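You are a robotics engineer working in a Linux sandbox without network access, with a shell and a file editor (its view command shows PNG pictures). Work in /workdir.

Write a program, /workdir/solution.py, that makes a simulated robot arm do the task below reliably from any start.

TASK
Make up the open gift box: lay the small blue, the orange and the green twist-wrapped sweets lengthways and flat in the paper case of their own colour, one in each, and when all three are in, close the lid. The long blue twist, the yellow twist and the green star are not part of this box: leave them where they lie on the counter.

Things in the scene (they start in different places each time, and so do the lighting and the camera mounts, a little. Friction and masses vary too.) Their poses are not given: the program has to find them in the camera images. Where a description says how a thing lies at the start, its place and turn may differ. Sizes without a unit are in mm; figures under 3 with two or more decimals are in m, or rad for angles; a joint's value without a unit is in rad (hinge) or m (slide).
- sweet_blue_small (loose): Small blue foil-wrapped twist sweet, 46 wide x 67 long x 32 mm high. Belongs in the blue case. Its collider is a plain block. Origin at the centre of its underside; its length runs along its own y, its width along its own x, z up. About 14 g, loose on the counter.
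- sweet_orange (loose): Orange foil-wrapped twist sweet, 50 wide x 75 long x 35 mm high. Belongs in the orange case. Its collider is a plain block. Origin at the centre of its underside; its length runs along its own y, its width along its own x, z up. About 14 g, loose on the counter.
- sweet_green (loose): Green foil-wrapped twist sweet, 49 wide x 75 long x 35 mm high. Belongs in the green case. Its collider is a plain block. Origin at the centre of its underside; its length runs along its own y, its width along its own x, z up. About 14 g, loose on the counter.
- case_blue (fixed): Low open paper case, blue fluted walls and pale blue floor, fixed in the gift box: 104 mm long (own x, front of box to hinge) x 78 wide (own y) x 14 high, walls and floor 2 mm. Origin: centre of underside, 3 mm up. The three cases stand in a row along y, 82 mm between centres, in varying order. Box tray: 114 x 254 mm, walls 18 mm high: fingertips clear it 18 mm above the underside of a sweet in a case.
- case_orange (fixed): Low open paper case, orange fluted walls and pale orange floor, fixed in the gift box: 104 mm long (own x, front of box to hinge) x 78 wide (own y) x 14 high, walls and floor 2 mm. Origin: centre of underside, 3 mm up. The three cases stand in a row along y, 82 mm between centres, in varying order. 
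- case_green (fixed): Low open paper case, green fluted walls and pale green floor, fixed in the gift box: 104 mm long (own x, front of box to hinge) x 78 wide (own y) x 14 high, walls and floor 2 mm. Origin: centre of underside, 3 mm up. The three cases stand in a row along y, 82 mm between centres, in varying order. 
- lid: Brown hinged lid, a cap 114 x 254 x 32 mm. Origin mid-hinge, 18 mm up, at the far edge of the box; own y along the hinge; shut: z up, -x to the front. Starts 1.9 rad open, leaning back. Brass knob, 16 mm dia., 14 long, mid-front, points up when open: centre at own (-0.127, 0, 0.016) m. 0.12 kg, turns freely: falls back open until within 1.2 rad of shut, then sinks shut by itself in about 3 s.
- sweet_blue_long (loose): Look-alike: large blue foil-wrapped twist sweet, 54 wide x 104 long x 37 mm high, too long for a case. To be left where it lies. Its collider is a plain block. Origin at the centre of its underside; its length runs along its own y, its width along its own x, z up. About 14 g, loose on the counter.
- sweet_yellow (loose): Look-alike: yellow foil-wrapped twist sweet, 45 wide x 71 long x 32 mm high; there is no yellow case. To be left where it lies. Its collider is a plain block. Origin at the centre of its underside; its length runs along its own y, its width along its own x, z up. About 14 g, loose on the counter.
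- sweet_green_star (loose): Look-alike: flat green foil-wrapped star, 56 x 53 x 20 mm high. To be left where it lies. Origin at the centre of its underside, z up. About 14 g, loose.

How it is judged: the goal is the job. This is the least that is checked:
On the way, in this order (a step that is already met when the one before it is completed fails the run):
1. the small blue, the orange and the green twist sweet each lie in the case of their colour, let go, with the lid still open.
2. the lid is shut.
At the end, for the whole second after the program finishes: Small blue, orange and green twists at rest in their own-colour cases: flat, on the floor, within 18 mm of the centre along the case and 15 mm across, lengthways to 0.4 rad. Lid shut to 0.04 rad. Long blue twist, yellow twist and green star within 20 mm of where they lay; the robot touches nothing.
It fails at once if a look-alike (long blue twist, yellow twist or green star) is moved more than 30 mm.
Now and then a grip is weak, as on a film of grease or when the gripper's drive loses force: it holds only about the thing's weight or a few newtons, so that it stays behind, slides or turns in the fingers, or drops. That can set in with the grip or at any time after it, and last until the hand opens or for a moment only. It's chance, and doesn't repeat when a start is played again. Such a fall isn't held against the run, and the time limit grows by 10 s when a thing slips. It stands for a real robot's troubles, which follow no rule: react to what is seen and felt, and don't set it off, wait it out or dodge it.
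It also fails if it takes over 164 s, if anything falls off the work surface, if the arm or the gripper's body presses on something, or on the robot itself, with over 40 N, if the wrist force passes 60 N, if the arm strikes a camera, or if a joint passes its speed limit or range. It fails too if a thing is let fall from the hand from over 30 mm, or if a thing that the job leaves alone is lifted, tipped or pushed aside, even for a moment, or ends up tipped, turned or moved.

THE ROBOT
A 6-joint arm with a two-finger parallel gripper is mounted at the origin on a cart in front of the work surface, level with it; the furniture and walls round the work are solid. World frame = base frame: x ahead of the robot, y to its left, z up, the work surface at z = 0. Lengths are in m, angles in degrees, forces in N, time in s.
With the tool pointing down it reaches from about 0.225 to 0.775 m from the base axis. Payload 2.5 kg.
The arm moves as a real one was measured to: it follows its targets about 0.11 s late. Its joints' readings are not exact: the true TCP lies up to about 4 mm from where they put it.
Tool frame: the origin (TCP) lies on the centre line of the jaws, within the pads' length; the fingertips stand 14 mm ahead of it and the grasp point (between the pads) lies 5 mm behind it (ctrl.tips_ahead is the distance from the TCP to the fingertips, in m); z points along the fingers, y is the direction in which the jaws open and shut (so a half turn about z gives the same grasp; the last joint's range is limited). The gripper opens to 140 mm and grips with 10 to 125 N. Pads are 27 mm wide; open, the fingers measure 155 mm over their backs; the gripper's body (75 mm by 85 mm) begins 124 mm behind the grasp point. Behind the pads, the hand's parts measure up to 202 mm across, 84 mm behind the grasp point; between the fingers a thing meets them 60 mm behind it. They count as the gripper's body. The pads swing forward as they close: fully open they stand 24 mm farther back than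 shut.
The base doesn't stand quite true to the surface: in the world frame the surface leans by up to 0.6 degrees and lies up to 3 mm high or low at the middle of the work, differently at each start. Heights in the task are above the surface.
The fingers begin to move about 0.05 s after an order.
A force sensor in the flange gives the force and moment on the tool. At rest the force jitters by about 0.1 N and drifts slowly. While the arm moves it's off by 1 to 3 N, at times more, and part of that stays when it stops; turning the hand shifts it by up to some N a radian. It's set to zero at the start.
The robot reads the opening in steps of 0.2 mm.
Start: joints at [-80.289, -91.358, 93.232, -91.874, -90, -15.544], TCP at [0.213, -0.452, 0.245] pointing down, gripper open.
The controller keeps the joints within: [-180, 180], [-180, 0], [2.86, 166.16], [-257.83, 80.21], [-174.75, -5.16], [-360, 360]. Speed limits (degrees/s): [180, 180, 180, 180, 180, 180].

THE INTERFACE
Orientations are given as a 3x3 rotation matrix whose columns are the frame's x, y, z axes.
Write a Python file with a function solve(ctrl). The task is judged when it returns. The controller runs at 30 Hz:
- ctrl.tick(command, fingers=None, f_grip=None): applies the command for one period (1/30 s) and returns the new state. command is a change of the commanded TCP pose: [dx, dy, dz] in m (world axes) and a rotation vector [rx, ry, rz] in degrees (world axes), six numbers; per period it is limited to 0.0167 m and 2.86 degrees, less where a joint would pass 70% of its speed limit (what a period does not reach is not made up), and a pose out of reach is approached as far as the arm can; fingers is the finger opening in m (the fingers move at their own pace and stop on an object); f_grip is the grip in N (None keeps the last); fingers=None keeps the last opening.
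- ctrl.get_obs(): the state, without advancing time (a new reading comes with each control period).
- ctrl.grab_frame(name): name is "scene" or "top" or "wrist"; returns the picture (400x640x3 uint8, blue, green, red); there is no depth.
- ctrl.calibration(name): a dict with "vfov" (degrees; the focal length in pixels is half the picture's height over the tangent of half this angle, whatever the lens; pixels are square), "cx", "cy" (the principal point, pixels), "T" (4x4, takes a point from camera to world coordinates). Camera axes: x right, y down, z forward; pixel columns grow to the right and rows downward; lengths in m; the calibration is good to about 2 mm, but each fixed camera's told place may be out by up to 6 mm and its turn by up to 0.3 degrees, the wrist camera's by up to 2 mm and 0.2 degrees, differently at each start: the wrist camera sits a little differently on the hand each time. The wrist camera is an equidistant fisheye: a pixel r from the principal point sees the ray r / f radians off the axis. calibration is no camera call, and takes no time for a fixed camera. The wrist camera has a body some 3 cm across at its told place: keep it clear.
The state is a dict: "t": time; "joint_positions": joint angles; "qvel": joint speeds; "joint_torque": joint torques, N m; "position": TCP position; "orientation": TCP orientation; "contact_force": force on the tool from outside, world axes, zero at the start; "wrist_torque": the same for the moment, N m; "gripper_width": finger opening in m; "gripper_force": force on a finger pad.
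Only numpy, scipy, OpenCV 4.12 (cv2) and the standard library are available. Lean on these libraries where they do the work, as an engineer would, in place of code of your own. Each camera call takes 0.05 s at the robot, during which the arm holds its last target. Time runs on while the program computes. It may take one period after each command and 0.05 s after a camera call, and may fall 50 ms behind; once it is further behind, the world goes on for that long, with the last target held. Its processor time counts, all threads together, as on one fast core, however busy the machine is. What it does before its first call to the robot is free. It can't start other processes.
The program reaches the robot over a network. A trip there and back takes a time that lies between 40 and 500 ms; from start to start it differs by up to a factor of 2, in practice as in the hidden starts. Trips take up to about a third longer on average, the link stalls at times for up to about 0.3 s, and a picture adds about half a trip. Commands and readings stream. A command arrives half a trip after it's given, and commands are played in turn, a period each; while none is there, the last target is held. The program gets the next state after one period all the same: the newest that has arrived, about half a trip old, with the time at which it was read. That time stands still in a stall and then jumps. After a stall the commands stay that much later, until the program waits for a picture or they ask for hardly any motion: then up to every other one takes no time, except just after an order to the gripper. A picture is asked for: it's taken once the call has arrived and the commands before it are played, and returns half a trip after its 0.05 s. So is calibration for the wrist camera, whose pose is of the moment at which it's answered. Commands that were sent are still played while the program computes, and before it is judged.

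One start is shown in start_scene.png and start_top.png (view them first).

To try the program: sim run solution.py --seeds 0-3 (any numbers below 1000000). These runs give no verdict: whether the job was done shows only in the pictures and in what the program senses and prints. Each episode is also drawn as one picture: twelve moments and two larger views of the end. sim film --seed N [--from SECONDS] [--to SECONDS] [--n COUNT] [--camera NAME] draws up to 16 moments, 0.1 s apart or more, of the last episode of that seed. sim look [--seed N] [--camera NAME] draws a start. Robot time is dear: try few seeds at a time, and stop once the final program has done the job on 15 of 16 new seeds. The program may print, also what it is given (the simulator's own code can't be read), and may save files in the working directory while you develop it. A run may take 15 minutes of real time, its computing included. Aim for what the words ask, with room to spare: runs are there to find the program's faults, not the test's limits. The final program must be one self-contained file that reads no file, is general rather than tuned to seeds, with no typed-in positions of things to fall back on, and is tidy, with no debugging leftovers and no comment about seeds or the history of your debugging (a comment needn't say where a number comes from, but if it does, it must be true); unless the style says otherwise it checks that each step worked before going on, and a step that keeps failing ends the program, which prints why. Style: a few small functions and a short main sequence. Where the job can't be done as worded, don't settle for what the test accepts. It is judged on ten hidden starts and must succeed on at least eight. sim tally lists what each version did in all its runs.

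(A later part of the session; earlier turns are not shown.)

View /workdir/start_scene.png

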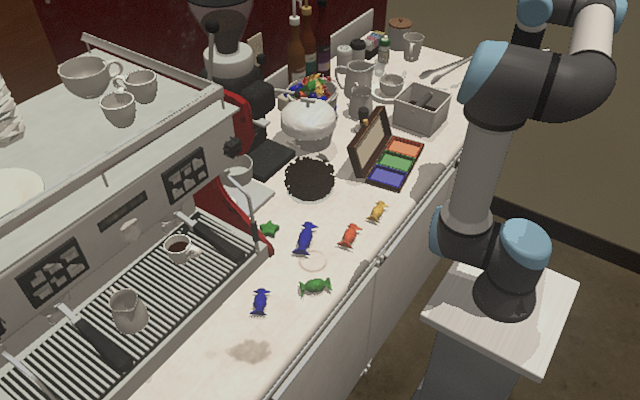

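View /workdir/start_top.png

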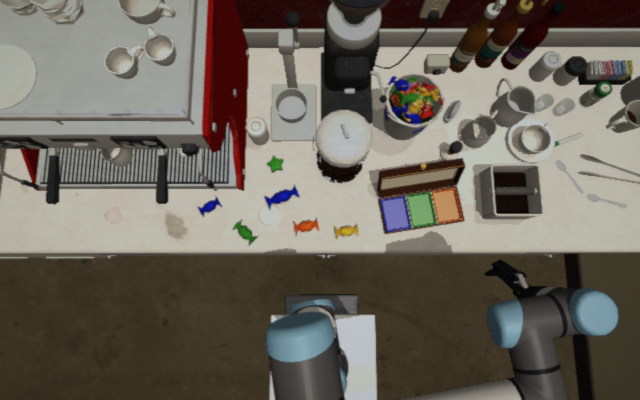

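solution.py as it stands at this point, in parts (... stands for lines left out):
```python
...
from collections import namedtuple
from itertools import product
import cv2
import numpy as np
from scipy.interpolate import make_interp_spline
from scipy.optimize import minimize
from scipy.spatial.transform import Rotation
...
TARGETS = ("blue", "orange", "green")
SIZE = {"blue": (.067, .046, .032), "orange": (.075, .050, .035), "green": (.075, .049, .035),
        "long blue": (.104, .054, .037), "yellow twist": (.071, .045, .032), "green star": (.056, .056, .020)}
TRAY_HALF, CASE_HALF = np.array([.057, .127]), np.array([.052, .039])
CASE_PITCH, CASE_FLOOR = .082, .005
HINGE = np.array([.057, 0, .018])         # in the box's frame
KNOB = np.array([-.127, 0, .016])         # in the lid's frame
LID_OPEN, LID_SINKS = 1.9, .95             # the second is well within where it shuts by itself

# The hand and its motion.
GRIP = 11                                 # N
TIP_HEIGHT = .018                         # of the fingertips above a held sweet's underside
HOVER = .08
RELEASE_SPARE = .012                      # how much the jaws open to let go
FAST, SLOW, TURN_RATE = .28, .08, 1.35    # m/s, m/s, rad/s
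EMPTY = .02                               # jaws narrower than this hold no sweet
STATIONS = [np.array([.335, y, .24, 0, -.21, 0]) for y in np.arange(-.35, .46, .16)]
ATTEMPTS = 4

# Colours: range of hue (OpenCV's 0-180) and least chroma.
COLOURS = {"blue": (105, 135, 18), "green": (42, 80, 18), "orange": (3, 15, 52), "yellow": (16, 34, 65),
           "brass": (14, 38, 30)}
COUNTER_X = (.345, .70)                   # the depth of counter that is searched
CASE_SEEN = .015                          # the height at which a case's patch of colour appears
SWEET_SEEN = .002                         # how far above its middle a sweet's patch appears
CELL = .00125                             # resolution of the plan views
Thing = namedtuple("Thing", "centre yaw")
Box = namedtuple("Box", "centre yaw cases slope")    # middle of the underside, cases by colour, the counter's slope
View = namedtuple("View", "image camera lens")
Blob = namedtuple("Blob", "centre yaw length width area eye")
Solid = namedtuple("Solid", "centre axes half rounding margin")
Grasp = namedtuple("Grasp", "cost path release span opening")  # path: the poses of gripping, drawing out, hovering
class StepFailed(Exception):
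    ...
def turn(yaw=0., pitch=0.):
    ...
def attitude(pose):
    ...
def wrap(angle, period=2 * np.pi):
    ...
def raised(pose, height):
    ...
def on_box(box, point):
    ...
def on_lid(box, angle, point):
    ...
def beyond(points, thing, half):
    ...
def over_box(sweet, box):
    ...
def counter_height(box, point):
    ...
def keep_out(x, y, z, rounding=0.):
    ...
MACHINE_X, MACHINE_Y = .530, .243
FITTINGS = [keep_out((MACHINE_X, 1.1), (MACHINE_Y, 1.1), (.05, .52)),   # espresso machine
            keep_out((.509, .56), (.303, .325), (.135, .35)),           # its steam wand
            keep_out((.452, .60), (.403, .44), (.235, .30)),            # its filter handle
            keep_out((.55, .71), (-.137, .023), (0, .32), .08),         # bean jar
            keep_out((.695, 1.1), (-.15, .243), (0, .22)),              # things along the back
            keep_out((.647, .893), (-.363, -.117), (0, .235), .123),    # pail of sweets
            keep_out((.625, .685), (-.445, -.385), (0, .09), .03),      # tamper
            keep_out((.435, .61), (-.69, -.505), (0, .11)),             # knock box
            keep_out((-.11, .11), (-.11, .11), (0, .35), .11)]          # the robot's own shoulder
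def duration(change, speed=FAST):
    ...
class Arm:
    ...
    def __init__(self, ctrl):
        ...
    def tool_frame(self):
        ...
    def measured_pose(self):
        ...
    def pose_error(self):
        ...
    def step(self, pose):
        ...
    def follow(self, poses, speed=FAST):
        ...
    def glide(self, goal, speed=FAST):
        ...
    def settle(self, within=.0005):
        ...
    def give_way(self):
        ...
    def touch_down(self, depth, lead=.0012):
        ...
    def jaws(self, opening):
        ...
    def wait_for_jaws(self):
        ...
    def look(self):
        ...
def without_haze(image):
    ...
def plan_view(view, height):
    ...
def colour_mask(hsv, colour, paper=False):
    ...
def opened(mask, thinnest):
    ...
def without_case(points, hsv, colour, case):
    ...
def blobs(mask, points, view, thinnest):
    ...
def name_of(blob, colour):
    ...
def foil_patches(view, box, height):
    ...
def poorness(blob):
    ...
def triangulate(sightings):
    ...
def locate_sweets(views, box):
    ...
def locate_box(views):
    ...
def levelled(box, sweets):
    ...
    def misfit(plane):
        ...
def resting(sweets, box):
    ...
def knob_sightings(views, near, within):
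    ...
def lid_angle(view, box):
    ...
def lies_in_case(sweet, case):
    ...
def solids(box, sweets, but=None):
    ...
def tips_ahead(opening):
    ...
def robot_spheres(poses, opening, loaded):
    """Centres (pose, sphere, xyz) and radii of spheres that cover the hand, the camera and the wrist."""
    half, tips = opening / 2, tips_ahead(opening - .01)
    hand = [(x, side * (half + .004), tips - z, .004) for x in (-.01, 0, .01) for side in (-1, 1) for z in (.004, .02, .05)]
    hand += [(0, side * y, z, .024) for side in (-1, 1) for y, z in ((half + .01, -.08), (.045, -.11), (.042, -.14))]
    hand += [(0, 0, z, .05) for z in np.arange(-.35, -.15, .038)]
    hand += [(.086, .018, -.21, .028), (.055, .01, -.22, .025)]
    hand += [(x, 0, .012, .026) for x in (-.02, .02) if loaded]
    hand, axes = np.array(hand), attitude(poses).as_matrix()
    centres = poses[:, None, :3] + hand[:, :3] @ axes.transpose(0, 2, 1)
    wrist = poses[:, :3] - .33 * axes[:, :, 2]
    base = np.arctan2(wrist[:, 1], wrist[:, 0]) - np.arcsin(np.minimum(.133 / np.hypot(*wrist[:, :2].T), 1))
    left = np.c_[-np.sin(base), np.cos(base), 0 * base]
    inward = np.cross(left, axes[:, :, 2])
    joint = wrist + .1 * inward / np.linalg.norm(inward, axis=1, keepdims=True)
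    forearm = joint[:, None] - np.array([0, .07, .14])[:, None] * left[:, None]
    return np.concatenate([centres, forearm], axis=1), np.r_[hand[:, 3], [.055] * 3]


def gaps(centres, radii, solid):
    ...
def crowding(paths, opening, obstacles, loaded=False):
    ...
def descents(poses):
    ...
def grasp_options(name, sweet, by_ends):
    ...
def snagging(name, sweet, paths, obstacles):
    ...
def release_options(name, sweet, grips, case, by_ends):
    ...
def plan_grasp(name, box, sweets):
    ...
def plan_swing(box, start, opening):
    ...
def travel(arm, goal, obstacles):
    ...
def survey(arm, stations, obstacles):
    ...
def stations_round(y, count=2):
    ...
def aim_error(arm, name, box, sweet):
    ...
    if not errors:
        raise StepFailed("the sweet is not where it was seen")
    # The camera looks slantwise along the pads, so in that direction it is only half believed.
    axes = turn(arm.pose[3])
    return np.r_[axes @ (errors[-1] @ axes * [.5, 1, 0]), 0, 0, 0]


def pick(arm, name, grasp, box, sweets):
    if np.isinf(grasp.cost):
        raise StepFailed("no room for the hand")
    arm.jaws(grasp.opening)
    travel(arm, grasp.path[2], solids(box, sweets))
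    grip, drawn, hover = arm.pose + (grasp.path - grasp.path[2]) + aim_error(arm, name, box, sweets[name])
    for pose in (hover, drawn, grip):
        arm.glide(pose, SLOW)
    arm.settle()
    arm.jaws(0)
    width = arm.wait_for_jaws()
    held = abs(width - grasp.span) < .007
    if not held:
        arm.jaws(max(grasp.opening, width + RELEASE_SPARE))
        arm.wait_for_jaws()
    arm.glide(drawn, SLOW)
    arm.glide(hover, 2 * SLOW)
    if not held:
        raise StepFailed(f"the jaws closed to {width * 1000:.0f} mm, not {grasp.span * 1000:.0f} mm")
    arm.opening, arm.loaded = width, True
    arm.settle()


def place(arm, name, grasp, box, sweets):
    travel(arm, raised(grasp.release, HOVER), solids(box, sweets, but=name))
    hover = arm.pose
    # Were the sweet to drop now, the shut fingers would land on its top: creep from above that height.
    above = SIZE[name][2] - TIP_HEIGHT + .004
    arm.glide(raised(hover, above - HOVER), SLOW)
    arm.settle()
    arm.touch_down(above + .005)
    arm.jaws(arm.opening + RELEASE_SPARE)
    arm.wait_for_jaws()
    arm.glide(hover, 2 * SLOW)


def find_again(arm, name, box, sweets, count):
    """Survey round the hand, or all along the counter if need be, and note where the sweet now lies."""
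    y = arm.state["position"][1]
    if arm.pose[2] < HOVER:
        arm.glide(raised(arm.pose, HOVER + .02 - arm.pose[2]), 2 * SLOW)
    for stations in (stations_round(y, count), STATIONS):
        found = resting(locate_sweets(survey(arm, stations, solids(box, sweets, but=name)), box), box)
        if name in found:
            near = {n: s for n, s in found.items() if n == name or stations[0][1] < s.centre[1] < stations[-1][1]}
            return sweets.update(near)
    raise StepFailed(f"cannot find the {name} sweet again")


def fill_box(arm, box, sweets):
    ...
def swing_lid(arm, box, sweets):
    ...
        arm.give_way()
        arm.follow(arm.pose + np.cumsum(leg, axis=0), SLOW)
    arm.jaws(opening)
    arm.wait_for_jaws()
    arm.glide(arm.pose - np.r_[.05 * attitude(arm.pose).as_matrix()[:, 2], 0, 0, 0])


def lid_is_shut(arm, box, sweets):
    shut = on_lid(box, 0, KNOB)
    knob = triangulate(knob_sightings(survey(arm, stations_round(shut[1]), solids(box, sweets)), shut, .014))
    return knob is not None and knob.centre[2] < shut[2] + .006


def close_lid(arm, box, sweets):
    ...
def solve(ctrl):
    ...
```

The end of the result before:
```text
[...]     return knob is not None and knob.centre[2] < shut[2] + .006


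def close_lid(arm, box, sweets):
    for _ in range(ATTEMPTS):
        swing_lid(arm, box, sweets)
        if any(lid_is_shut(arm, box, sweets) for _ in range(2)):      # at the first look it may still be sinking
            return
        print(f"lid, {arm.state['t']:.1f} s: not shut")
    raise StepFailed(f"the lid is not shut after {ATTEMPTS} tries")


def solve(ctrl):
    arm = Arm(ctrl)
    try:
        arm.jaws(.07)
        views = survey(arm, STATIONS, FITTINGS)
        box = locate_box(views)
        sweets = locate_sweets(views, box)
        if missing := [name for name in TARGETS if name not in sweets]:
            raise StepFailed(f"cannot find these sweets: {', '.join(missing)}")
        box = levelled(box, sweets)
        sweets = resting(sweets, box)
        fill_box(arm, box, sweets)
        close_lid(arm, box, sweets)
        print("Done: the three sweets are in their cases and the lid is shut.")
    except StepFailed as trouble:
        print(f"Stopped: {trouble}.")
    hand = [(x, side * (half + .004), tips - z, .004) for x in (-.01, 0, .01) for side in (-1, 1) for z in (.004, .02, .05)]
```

```bash
cd /workdir; python3 - <<'E'
s=open('solution.py').read()
def rep(a,b):
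    global s
    assert s.count(a)==1,(a,s.count(a)); s=s.replace(a,b)
def between(a,b,new):
    global s
    i=s.index(a);j=s.index(b,i);s=s[:i]+new+s[j:]
rep("ATTEMPTS = 4","ATTEMPTS = 3")
rep("LID_OPEN, LID_SINKS = 1.9, .95             # the second is well within where it shuts by itself\n","LID_OPEN = 1.9\nLID_SINKS = .95                           # well within the angle from which it shuts by itself\nLID_SHUT = .006                           # how much too high the knob of a shut lid may appear\n")
rep("tips - z, .004) for x in (-.01, 0, .01) for side in (-1, 1) for z in (.004, .02, .05)]","tips - z, .004)\n            for x, side, z in product((-.01, 0, .01), (-1, 1), (.004, .02, .05))]")
rep('''            near = {n: s for n, s in found.items() if n == name or stations[0][1] < s.centre[1] < stations[-1][1]}
            return sweets.update(near)
''','''            first, last = stations[0][1], stations[-1][1]
            sweets.update({n: s for n, s in found.items() if n == name or first < s.centre[1] < last})
            return
''')
rep("def pick(arm, name, grasp, box, sweets):\n",'def pick(arm, name, grasp, box, sweets):\n    """Grip the sweet and lift it; the jaws\' opening tells whether it is held."""\n')
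rep("def place(arm, name, grasp, box, sweets):\n",'def place(arm, name, grasp, box, sweets):\n    """Carry the sweet to its case, set it down by feel and let go."""\n')
between("def lid_is_shut","def solve",'''def lid_gap(arm, box, sweets):
    """How far the knob is seen above where it is when shut; inf if it is not near there."""
    shut = on_lid(box, 0, KNOB)
    knob = triangulate(knob_sightings(survey(arm, stations_round(shut[1]), solids(box, sweets)), shut, .014))
    return knob.centre[2] - shut[2] if knob else np.inf


def close_lid(arm, box, sweets):
    for _ in range(ATTEMPTS):
        swing_lid(arm, box, sweets)
        gap = lid_gap(arm, box, sweets)
        if gap > LID_SHUT:                # it may still have been sinking
            gap = lid_gap(arm, box, sweets)
        if gap <= LID_SHUT:
            return
        if np.isfinite(gap):
            raise StepFailed(f"the lid rests {gap * 1000:.0f} mm ajar")
        print(f"lid, {arm.state['t']:.1f} s: still open")
    raise StepFailed(f"the lid is still open after {ATTEMPTS} tries")


''')
open('solution.py','w').write(s)
E
sim run solution.py --seeds 1000-1007
```

```text
seed 1000: ran (88.68 s, 1.01 s of it while the program computed)
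  peaks (forces smoothed over 0.04 s; joint_speed as a share of its limit): {'wrist_N': 24.4, 'joint_speed': 0.55}
  printed:
    Done: the three sweets are in their cases and the lid is shut.
seed 1001: ran (99.28 s, 1.34 s of it while the program computed)
  peaks (forces smoothed over 0.04 s; joint_speed as a share of its limit): {'wrist_N': 17.76, 'joint_speed': 0.49}
  printed:
    Done: the three sweets are in their cases and the lid is shut.
seed 1002: ran (106.82 s, 1.85 s of it while the program computed)
  peaks (forces smoothed over 0.04 s; joint_speed as a share of its limit): {'wrist_N': 14.84, 'joint_speed': 0.53}
  printed:
    blue sweet, 61.4 s: the sweet slipped out of the fingers
    Done: the three sweets are in their cases and the lid is shut.
seed 1003: ran (102.22 s, 1.27 s of it while the program computed)
  peaks (forces smoothed over 0.04 s; joint_speed as a share of its limit): {'wrist_N': 21.97, 'joint_speed': 0.54}
  printed:
    Done: the three sweets are in their cases and the lid is shut.
seed 1004: ran (94.45 s, 1.39 s of it while the program computed)
  peaks (forces smoothed over 0.04 s; joint_speed as a share of its limit): {'wrist_N': 18.51, 'joint_speed': 0.55}
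  printed:
    Done: the three sweets are in their cases and the lid is shut.
seed 1005: ran (106.5 s, 1.61 s of it while the program computed)
  peaks (forces smoothed over 0.04 s; joint_speed as a share of its limit): {'wrist_N': 32.97, 'joint_speed': 0.54}
  printed:
    orange sweet, 38.0 s: the sweet slipped out of the fingers
    Done: the three sweets are in their cases and the lid is shut.
seed 1006: ran (104.06 s, 2.19 s of it while the program computed)
  peaks (forces smoothed over 0.04 s; joint_speed as a share of its limit): {'wrist_N': 26.06, 'joint_speed': 0.57}
  printed:
    orange sweet, 16.5 s: the sweet slipped out of the fingers
    Done: the three sweets are in their cases and the lid is shut.
seed 1007: ran (104.27 s, 2.14 s of it while the program computed)
  peaks (forces smoothed over 0.04 s; joint_speed as a share of its limit): {'wrist_N': 25.51, 'joint_speed': 0.53}
  printed:
    blue sweet, 60.4 s: the sweet slipped out of the fingers
    Done: the three sweets are in their cases and the lid is shut.
seed 1000 drawn, picture: /workdir/pics/film_49_1000.png
seed 1001 drawn, picture: /workdir/pics/film_49_1001.png
seed 1002 drawn, picture: /workdir/pics/film_49_1002.png
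seed 1003 drawn, picture: /workdir/pics/film_49_1003.png
seed 1004 drawn, picture: /workdir/pics/film_49_1004.png
seed 1005 drawn, picture: /workdir/pics/film_49_1005.png
seed 1006 drawn, picture: /workdir/pics/film_49_1006.png
seed 1007 drawn, picture: /workdir/pics/film_49_1007.png
8 run
```

```bash
cd /workdir; sim run solution.py --seeds 1008-1015; for s in 1000 1005; do sim film --seed $s --from 0 --to 200 --n 2 --camera top; done; python3 -c "
import cv2,glob;print([(f,cv2.imread(f).shape) for f in glob.glob('pics/part_*_100*.png')])"
```

```text
seed 1008: ran (96.09 s, 1.11 s of it while the program computed)
  peaks (forces smoothed over 0.04 s; joint_speed as a share of its limit): {'wrist_N': 24.79, 'joint_speed': 0.54}
  printed:
    Done: the three sweets are in their cases and the lid is shut.
seed 1009: ran (100.52 s, 1.27 s of it while the program computed)
  peaks (forces smoothed over 0.04 s; joint_speed as a share of its limit): {'wrist_N': 14.12, 'joint_speed': 0.55}
  printed:
    Done: the three sweets are in their cases and the lid is shut.
seed 1010: ran (97.19 s, 2.33 s of it while the program computed)
  peaks (forces smoothed over 0.04 s; joint_speed as a share of its limit): {'wrist_N': 20.23, 'joint_speed': 0.53}
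  printed:
    Done: the three sweets are in their cases and the lid is shut.
seed 1011: ran (101.0 s, 1.6 s of it while the program computed)
  peaks (forces smoothed over 0.04 s; joint_speed as a share of its limit): {'wrist_N': 18.5, 'joint_speed': 0.52}
  printed:
    blue sweet, 38.6 s: the sweet slipped out of the fingers
    Done: the three sweets are in their cases and the lid is shut.
seed 1012: ran (91.63 s, 1.3 s of it while the program computed)
  peaks (forces smoothed over 0.04 s; joint_speed as a share of its limit): {'wrist_N': 19.32, 'joint_speed': 0.39}
  printed:
    Done: the three sweets are in their cases and the lid is shut.
seed 1013: ran (94.9 s, 1.32 s of it while the program computed)
  peaks (forces smoothed over 0.04 s; joint_speed as a share of its limit): {'wrist_N': 23.83, 'joint_speed': 0.54}
  printed:
    Done: the three sweets are in their cases and the lid is shut.
seed 1014: ran (92.92 s, 1.31 s of it while the program computed)
  peaks (forces smoothed over 0.04 s; joint_speed as a share of its limit): {'wrist_N': 17.08, 'joint_speed': 0.43}
  printed:
    Done: the three sweets are in their cases and the lid is shut.
seed 1015: ran (92.7 s, 1.14 s of it while the program computed)
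  peaks (forces smoothed over 0.04 s; joint_speed as a share of its limit): {'wrist_N': 19.93, 'joint_speed': 0.51}
  printed:
    Done: the three sweets are in their cases and the lid is shut.
seed 1008 drawn, picture: /workdir/pics/film_57_1008.png
seed 1009 drawn, picture: /workdir/pics/film_57_1009.png
seed 1010 drawn, picture: /workdir/pics/film_57_1010.png
seed 1011 drawn, picture: /workdir/pics/film_57_1011.png
seed 1012 drawn, picture: /workdir/pics/film_57_1012.png
seed 1013 drawn, picture: /workdir/pics/film_57_1013.png
seed 1014 drawn, picture: /workdir/pics/film_57_1014.png
seed 1015 drawn, picture: /workdir/pics/film_57_1015.png
8 run
picture: /workdir/pics/part_3_1000.png
picture: /workdir/pics/part_4_1005.png
[('pics/part_3_1000.png', (450, 1200, 3)), ('pics/part_4_1005.png', (450, 1200, 3))]
```

```bash
cd /workdir; python3 - <<'E'
import subprocess,cv2,numpy as np
T=[88.68,99.28,106.82,102.22,94.45,106.5,104.06,104.27,96.09,100.52,97.19,101.0,91.63,94.9,92.92,92.7];rows=[]
def film(s,a,b):
    o=subprocess.run(f'sim film --seed {s} --from {a} --to {b} --n 2 --camera top',shell=True,capture_output=True,text=True).stdout.split()[-1];im=cv2.imread(o);return im[:,:600],im[:,600:]
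for i,t in enumerate(T):
    a,c=film(1000+i,0,200);b,_=film(1000+i,t-19.3,t-19)
    r=np.hstack([a[140:300,100:500],b[140:300,310:500],c[140:300,100:500]]);cv2.putText(r,str(1000+i),(3,14),0,.5,(0,0,255),2);rows.append(r)
cv2.imwrite('m.png',np.hstack([np.vstack(rows[:8]),np.vstack(rows[8:])]))
E
sim tally | tail -30
```

View /workdir/m.png

```text
versions 1-7: 13 runs
version 8, lidtest.py: 1 runs, on seeds 118; peak wrist force 62 N, highest fall 0 mm, largest shift of a thing to be left alone 0 mm
version 9, lidtest.py: 5 runs, on seeds 7,55,98,105,118; peak wrist force 44 N, highest fall 0 mm, largest shift of a thing to be left alone 0 mm
version 10, lidtest.py: 1 runs, on seeds 55; peak wrist force 12 N, highest fall 0 mm, largest shift of a thing to be left alone 0 mm
version 11, lidtest.py: 2 runs, on seeds 41,55; peak wrist force 39 N, highest fall 0 mm, largest shift of a thing to be left alone 0 mm
version 12, lidtest.py: 1 runs, on seeds 41; peak wrist force 22 N, highest fall 0 mm, largest shift of a thing to be left alone 0 mm
version 13, lidtest.py: 3 runs, on seeds 41,52,55; peak wrist force 42 N, highest fall 0 mm, largest shift of a thing to be left alone 0 mm
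version 14, lidtest.py: 2 runs, on seeds 41,118; peak wrist force 26 N, highest fall 0 mm, largest shift of a thing to be left alone 0 mm
version 15, dev.py: 5 runs, on seeds 20,25,43,49,102; peak wrist force 25 N, highest fall 3 mm, largest shift of a thing to be left alone 18 mm
version 16, dev.py: 6 runs, on seeds 49,200-204; peak wrist force 21 N, highest fall 0 mm, largest shift of a thing to be left alone 0 mm
version 17, fault.py: 1 runs, on seeds 202; peak wrist force 18 N, highest fall 13 mm, largest shift of a thing to be left alone 0 mm
version 18, fault2.py: 1 runs, on seeds 204; peak wrist force 16 N, highest fall 92 mm, largest shift of a thing to be left alone 0 mm
version 19, solution.py as it stands: 16 runs, on seeds 1000-1015; peak wrist force 33 N, highest fall 0 mm, largest shift of a thing to be left alone 0 mm
```

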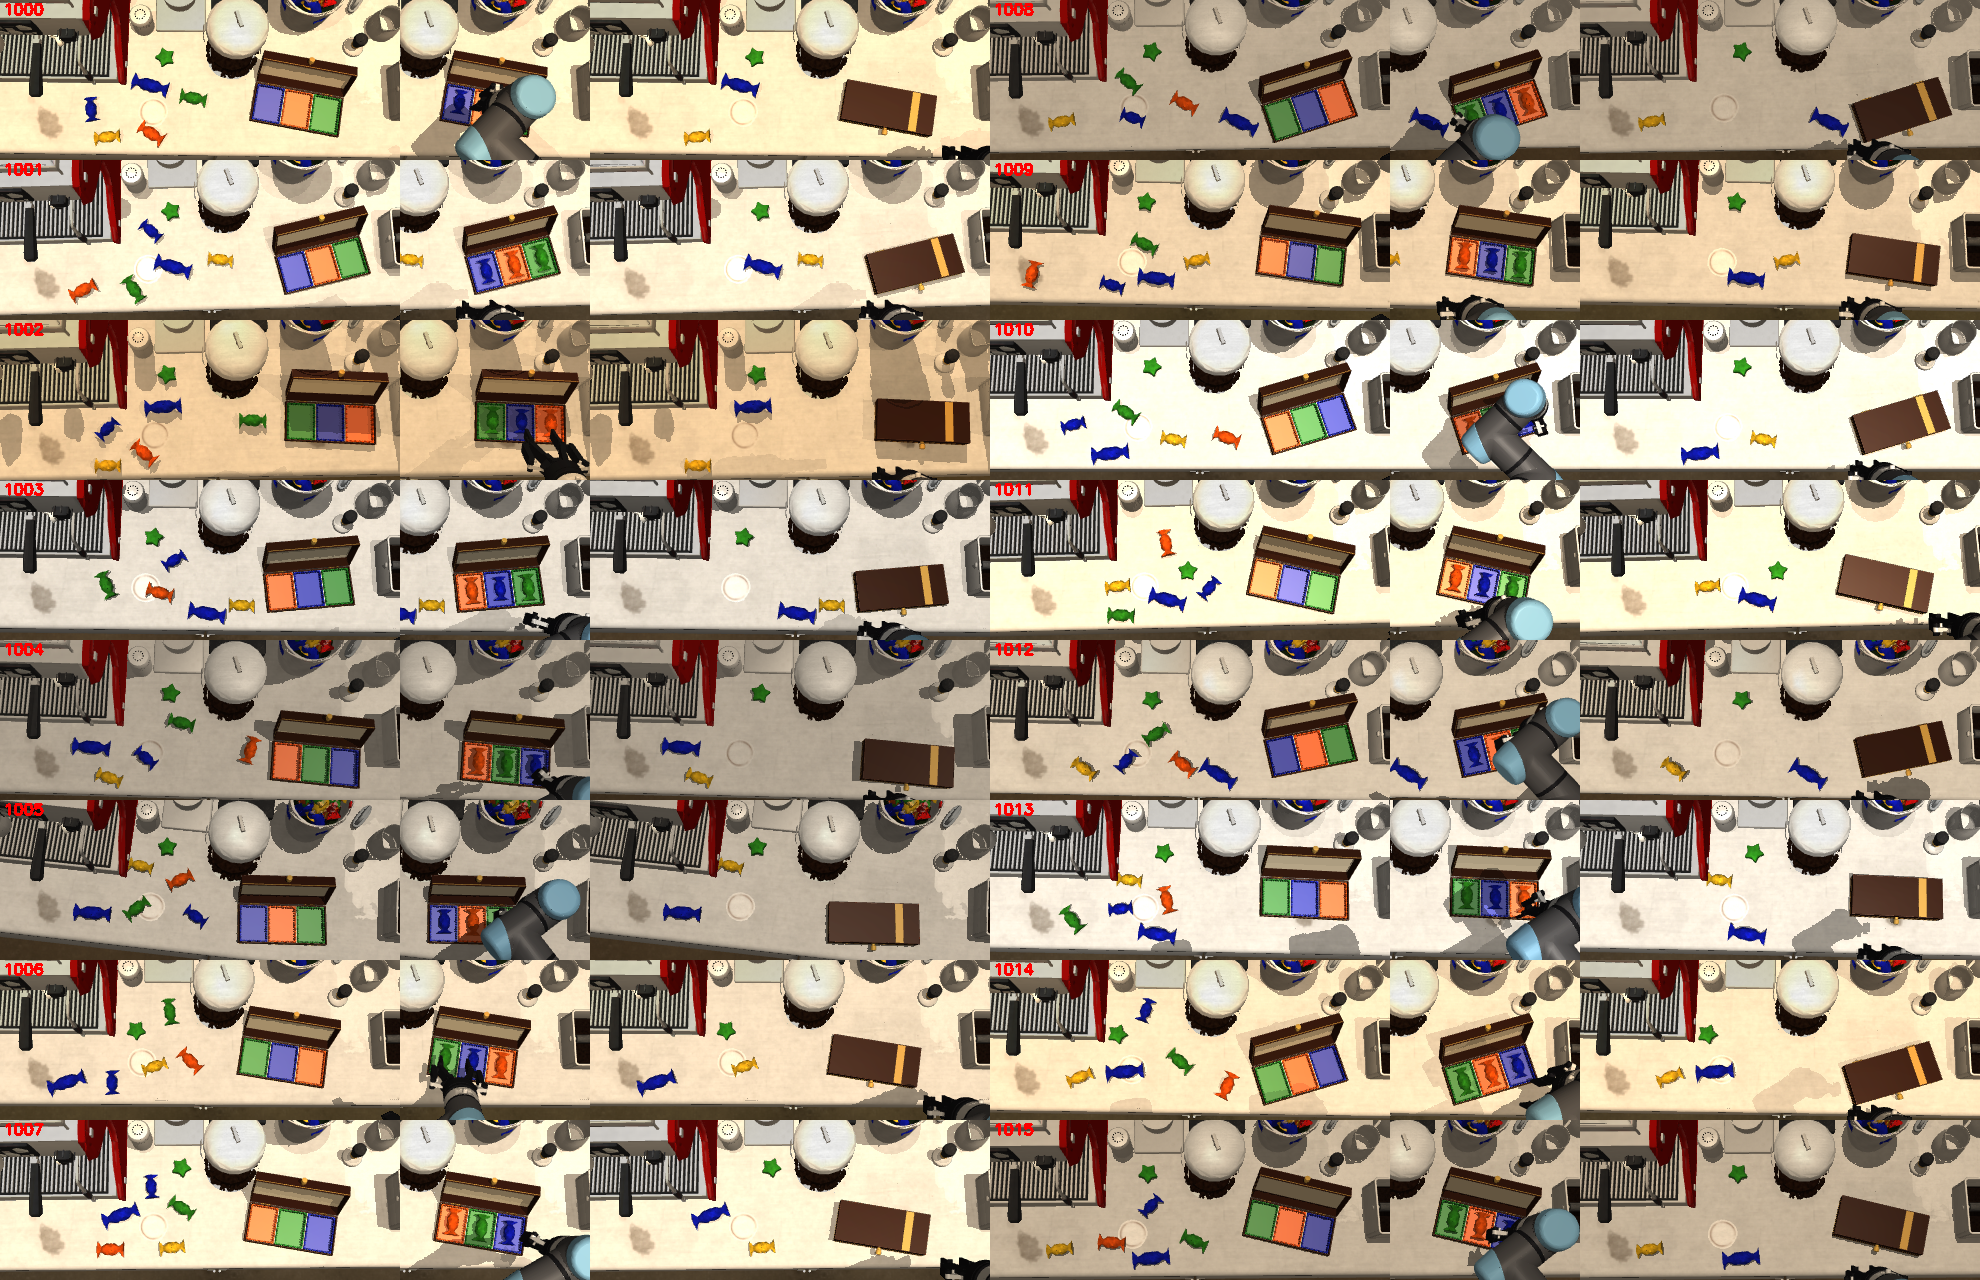

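```bash
cd /workdir; python3 - <<'E'
import subprocess,cv2,numpy as np
def film(s,a,b,n=2,c='top'):
    return cv2.imread(subprocess.run(f'sim film --seed {s} --from {a} --to {b} --n {n} --camera {c}',shell=True,capture_output=True,text=True).stdout.split()[-1])
rows=[]
for s in (43,102,20,25):
    im=film(s,0,200);a,c=im[140:300,130:350],im[140:300,730:950];r=cv2.resize(np.hstack([a,c,cv2.absdiff(a,c)]),None,fx=1.8,fy=1.8);cv2.putText(r,str(s),(3,20),0,.7,(0,0,255),2);rows.append(r)
cv2.imwrite('m.png',np.vstack(rows));cv2.imwrite('m2.png',film(43,83,89.5,9,'wrist'))
E
```

View /workdir/m.png

View /workdir/m2.png

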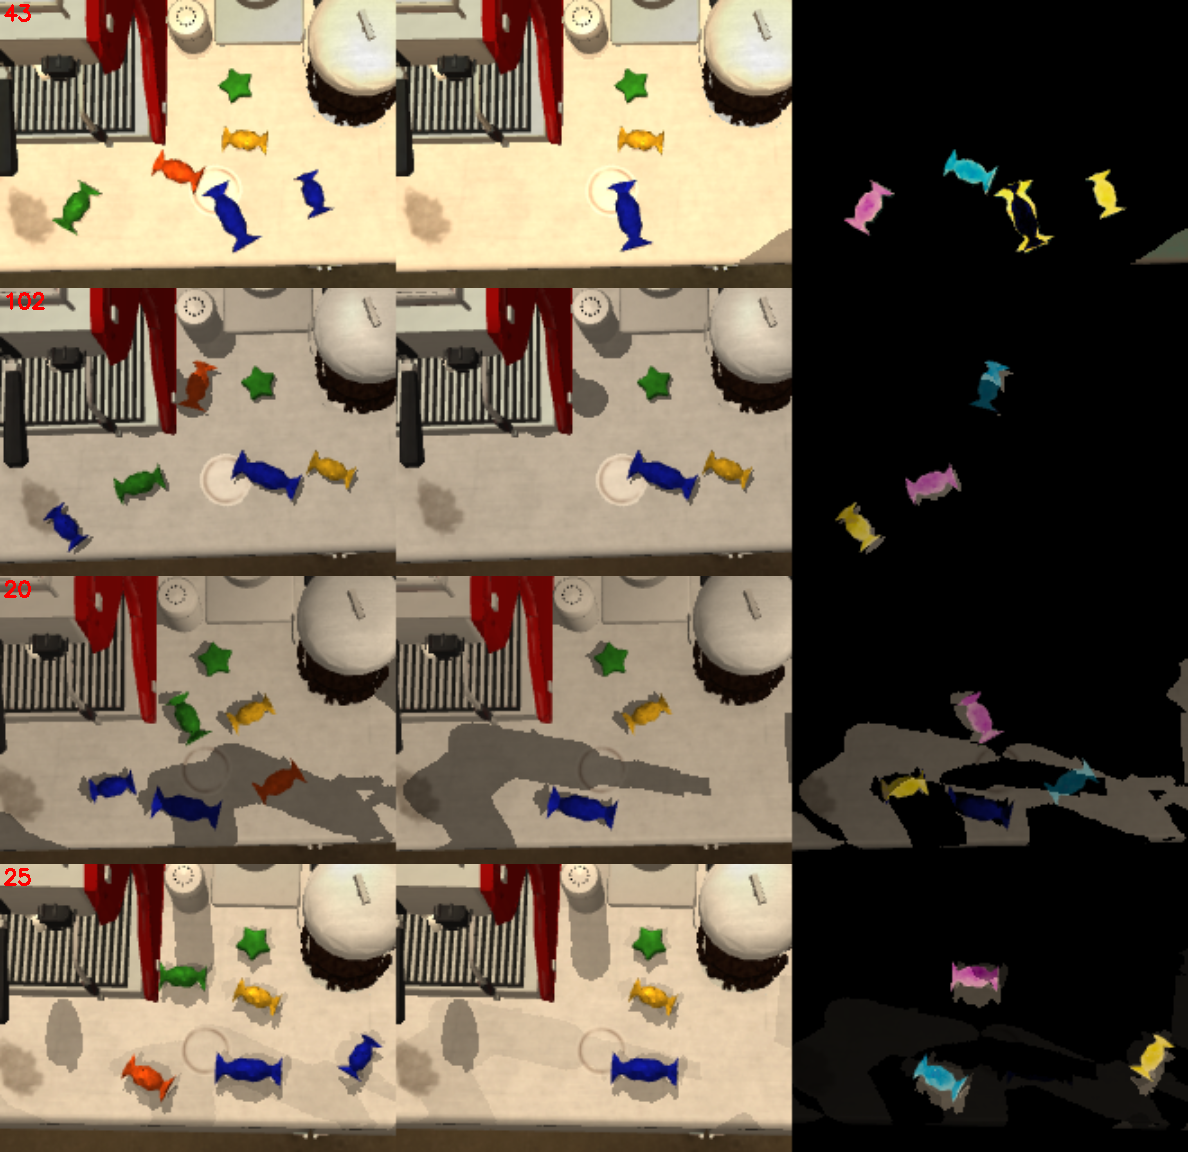

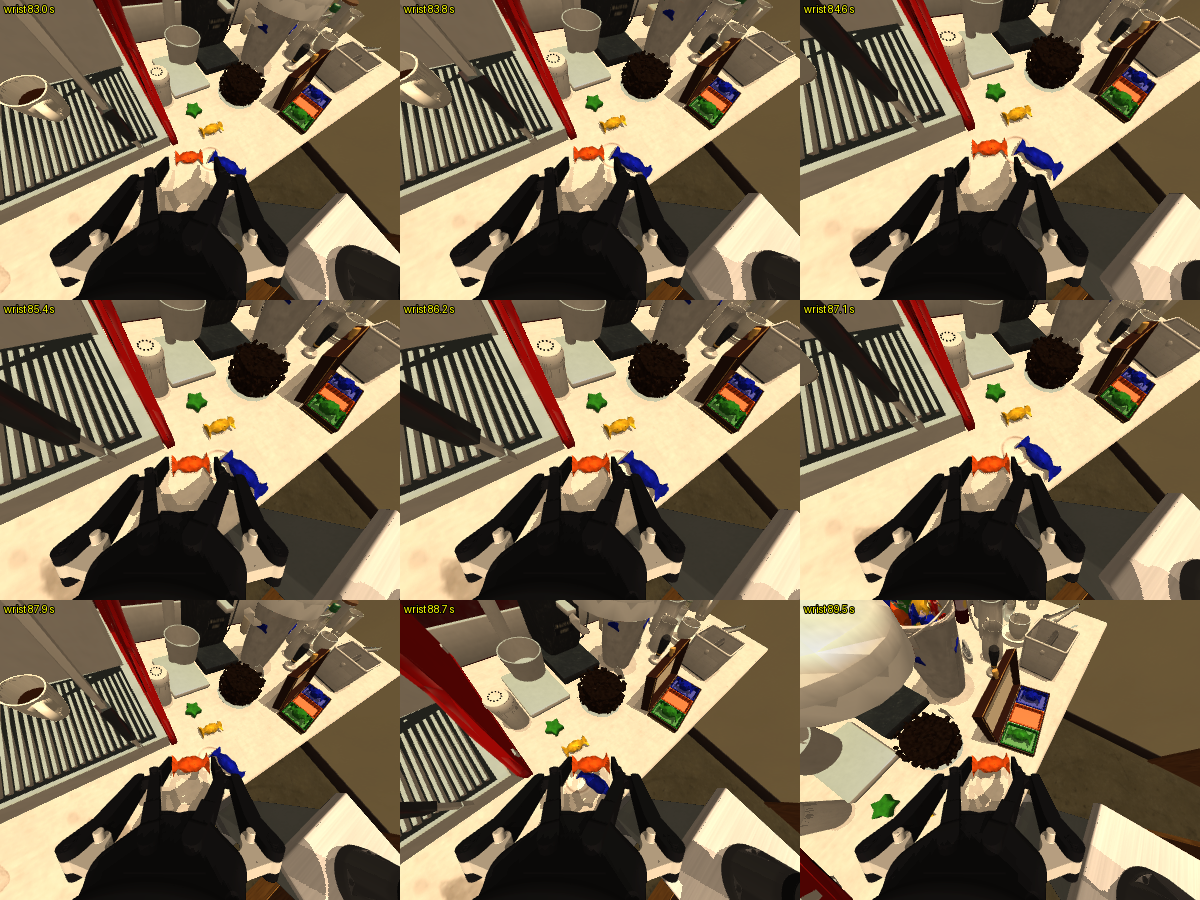

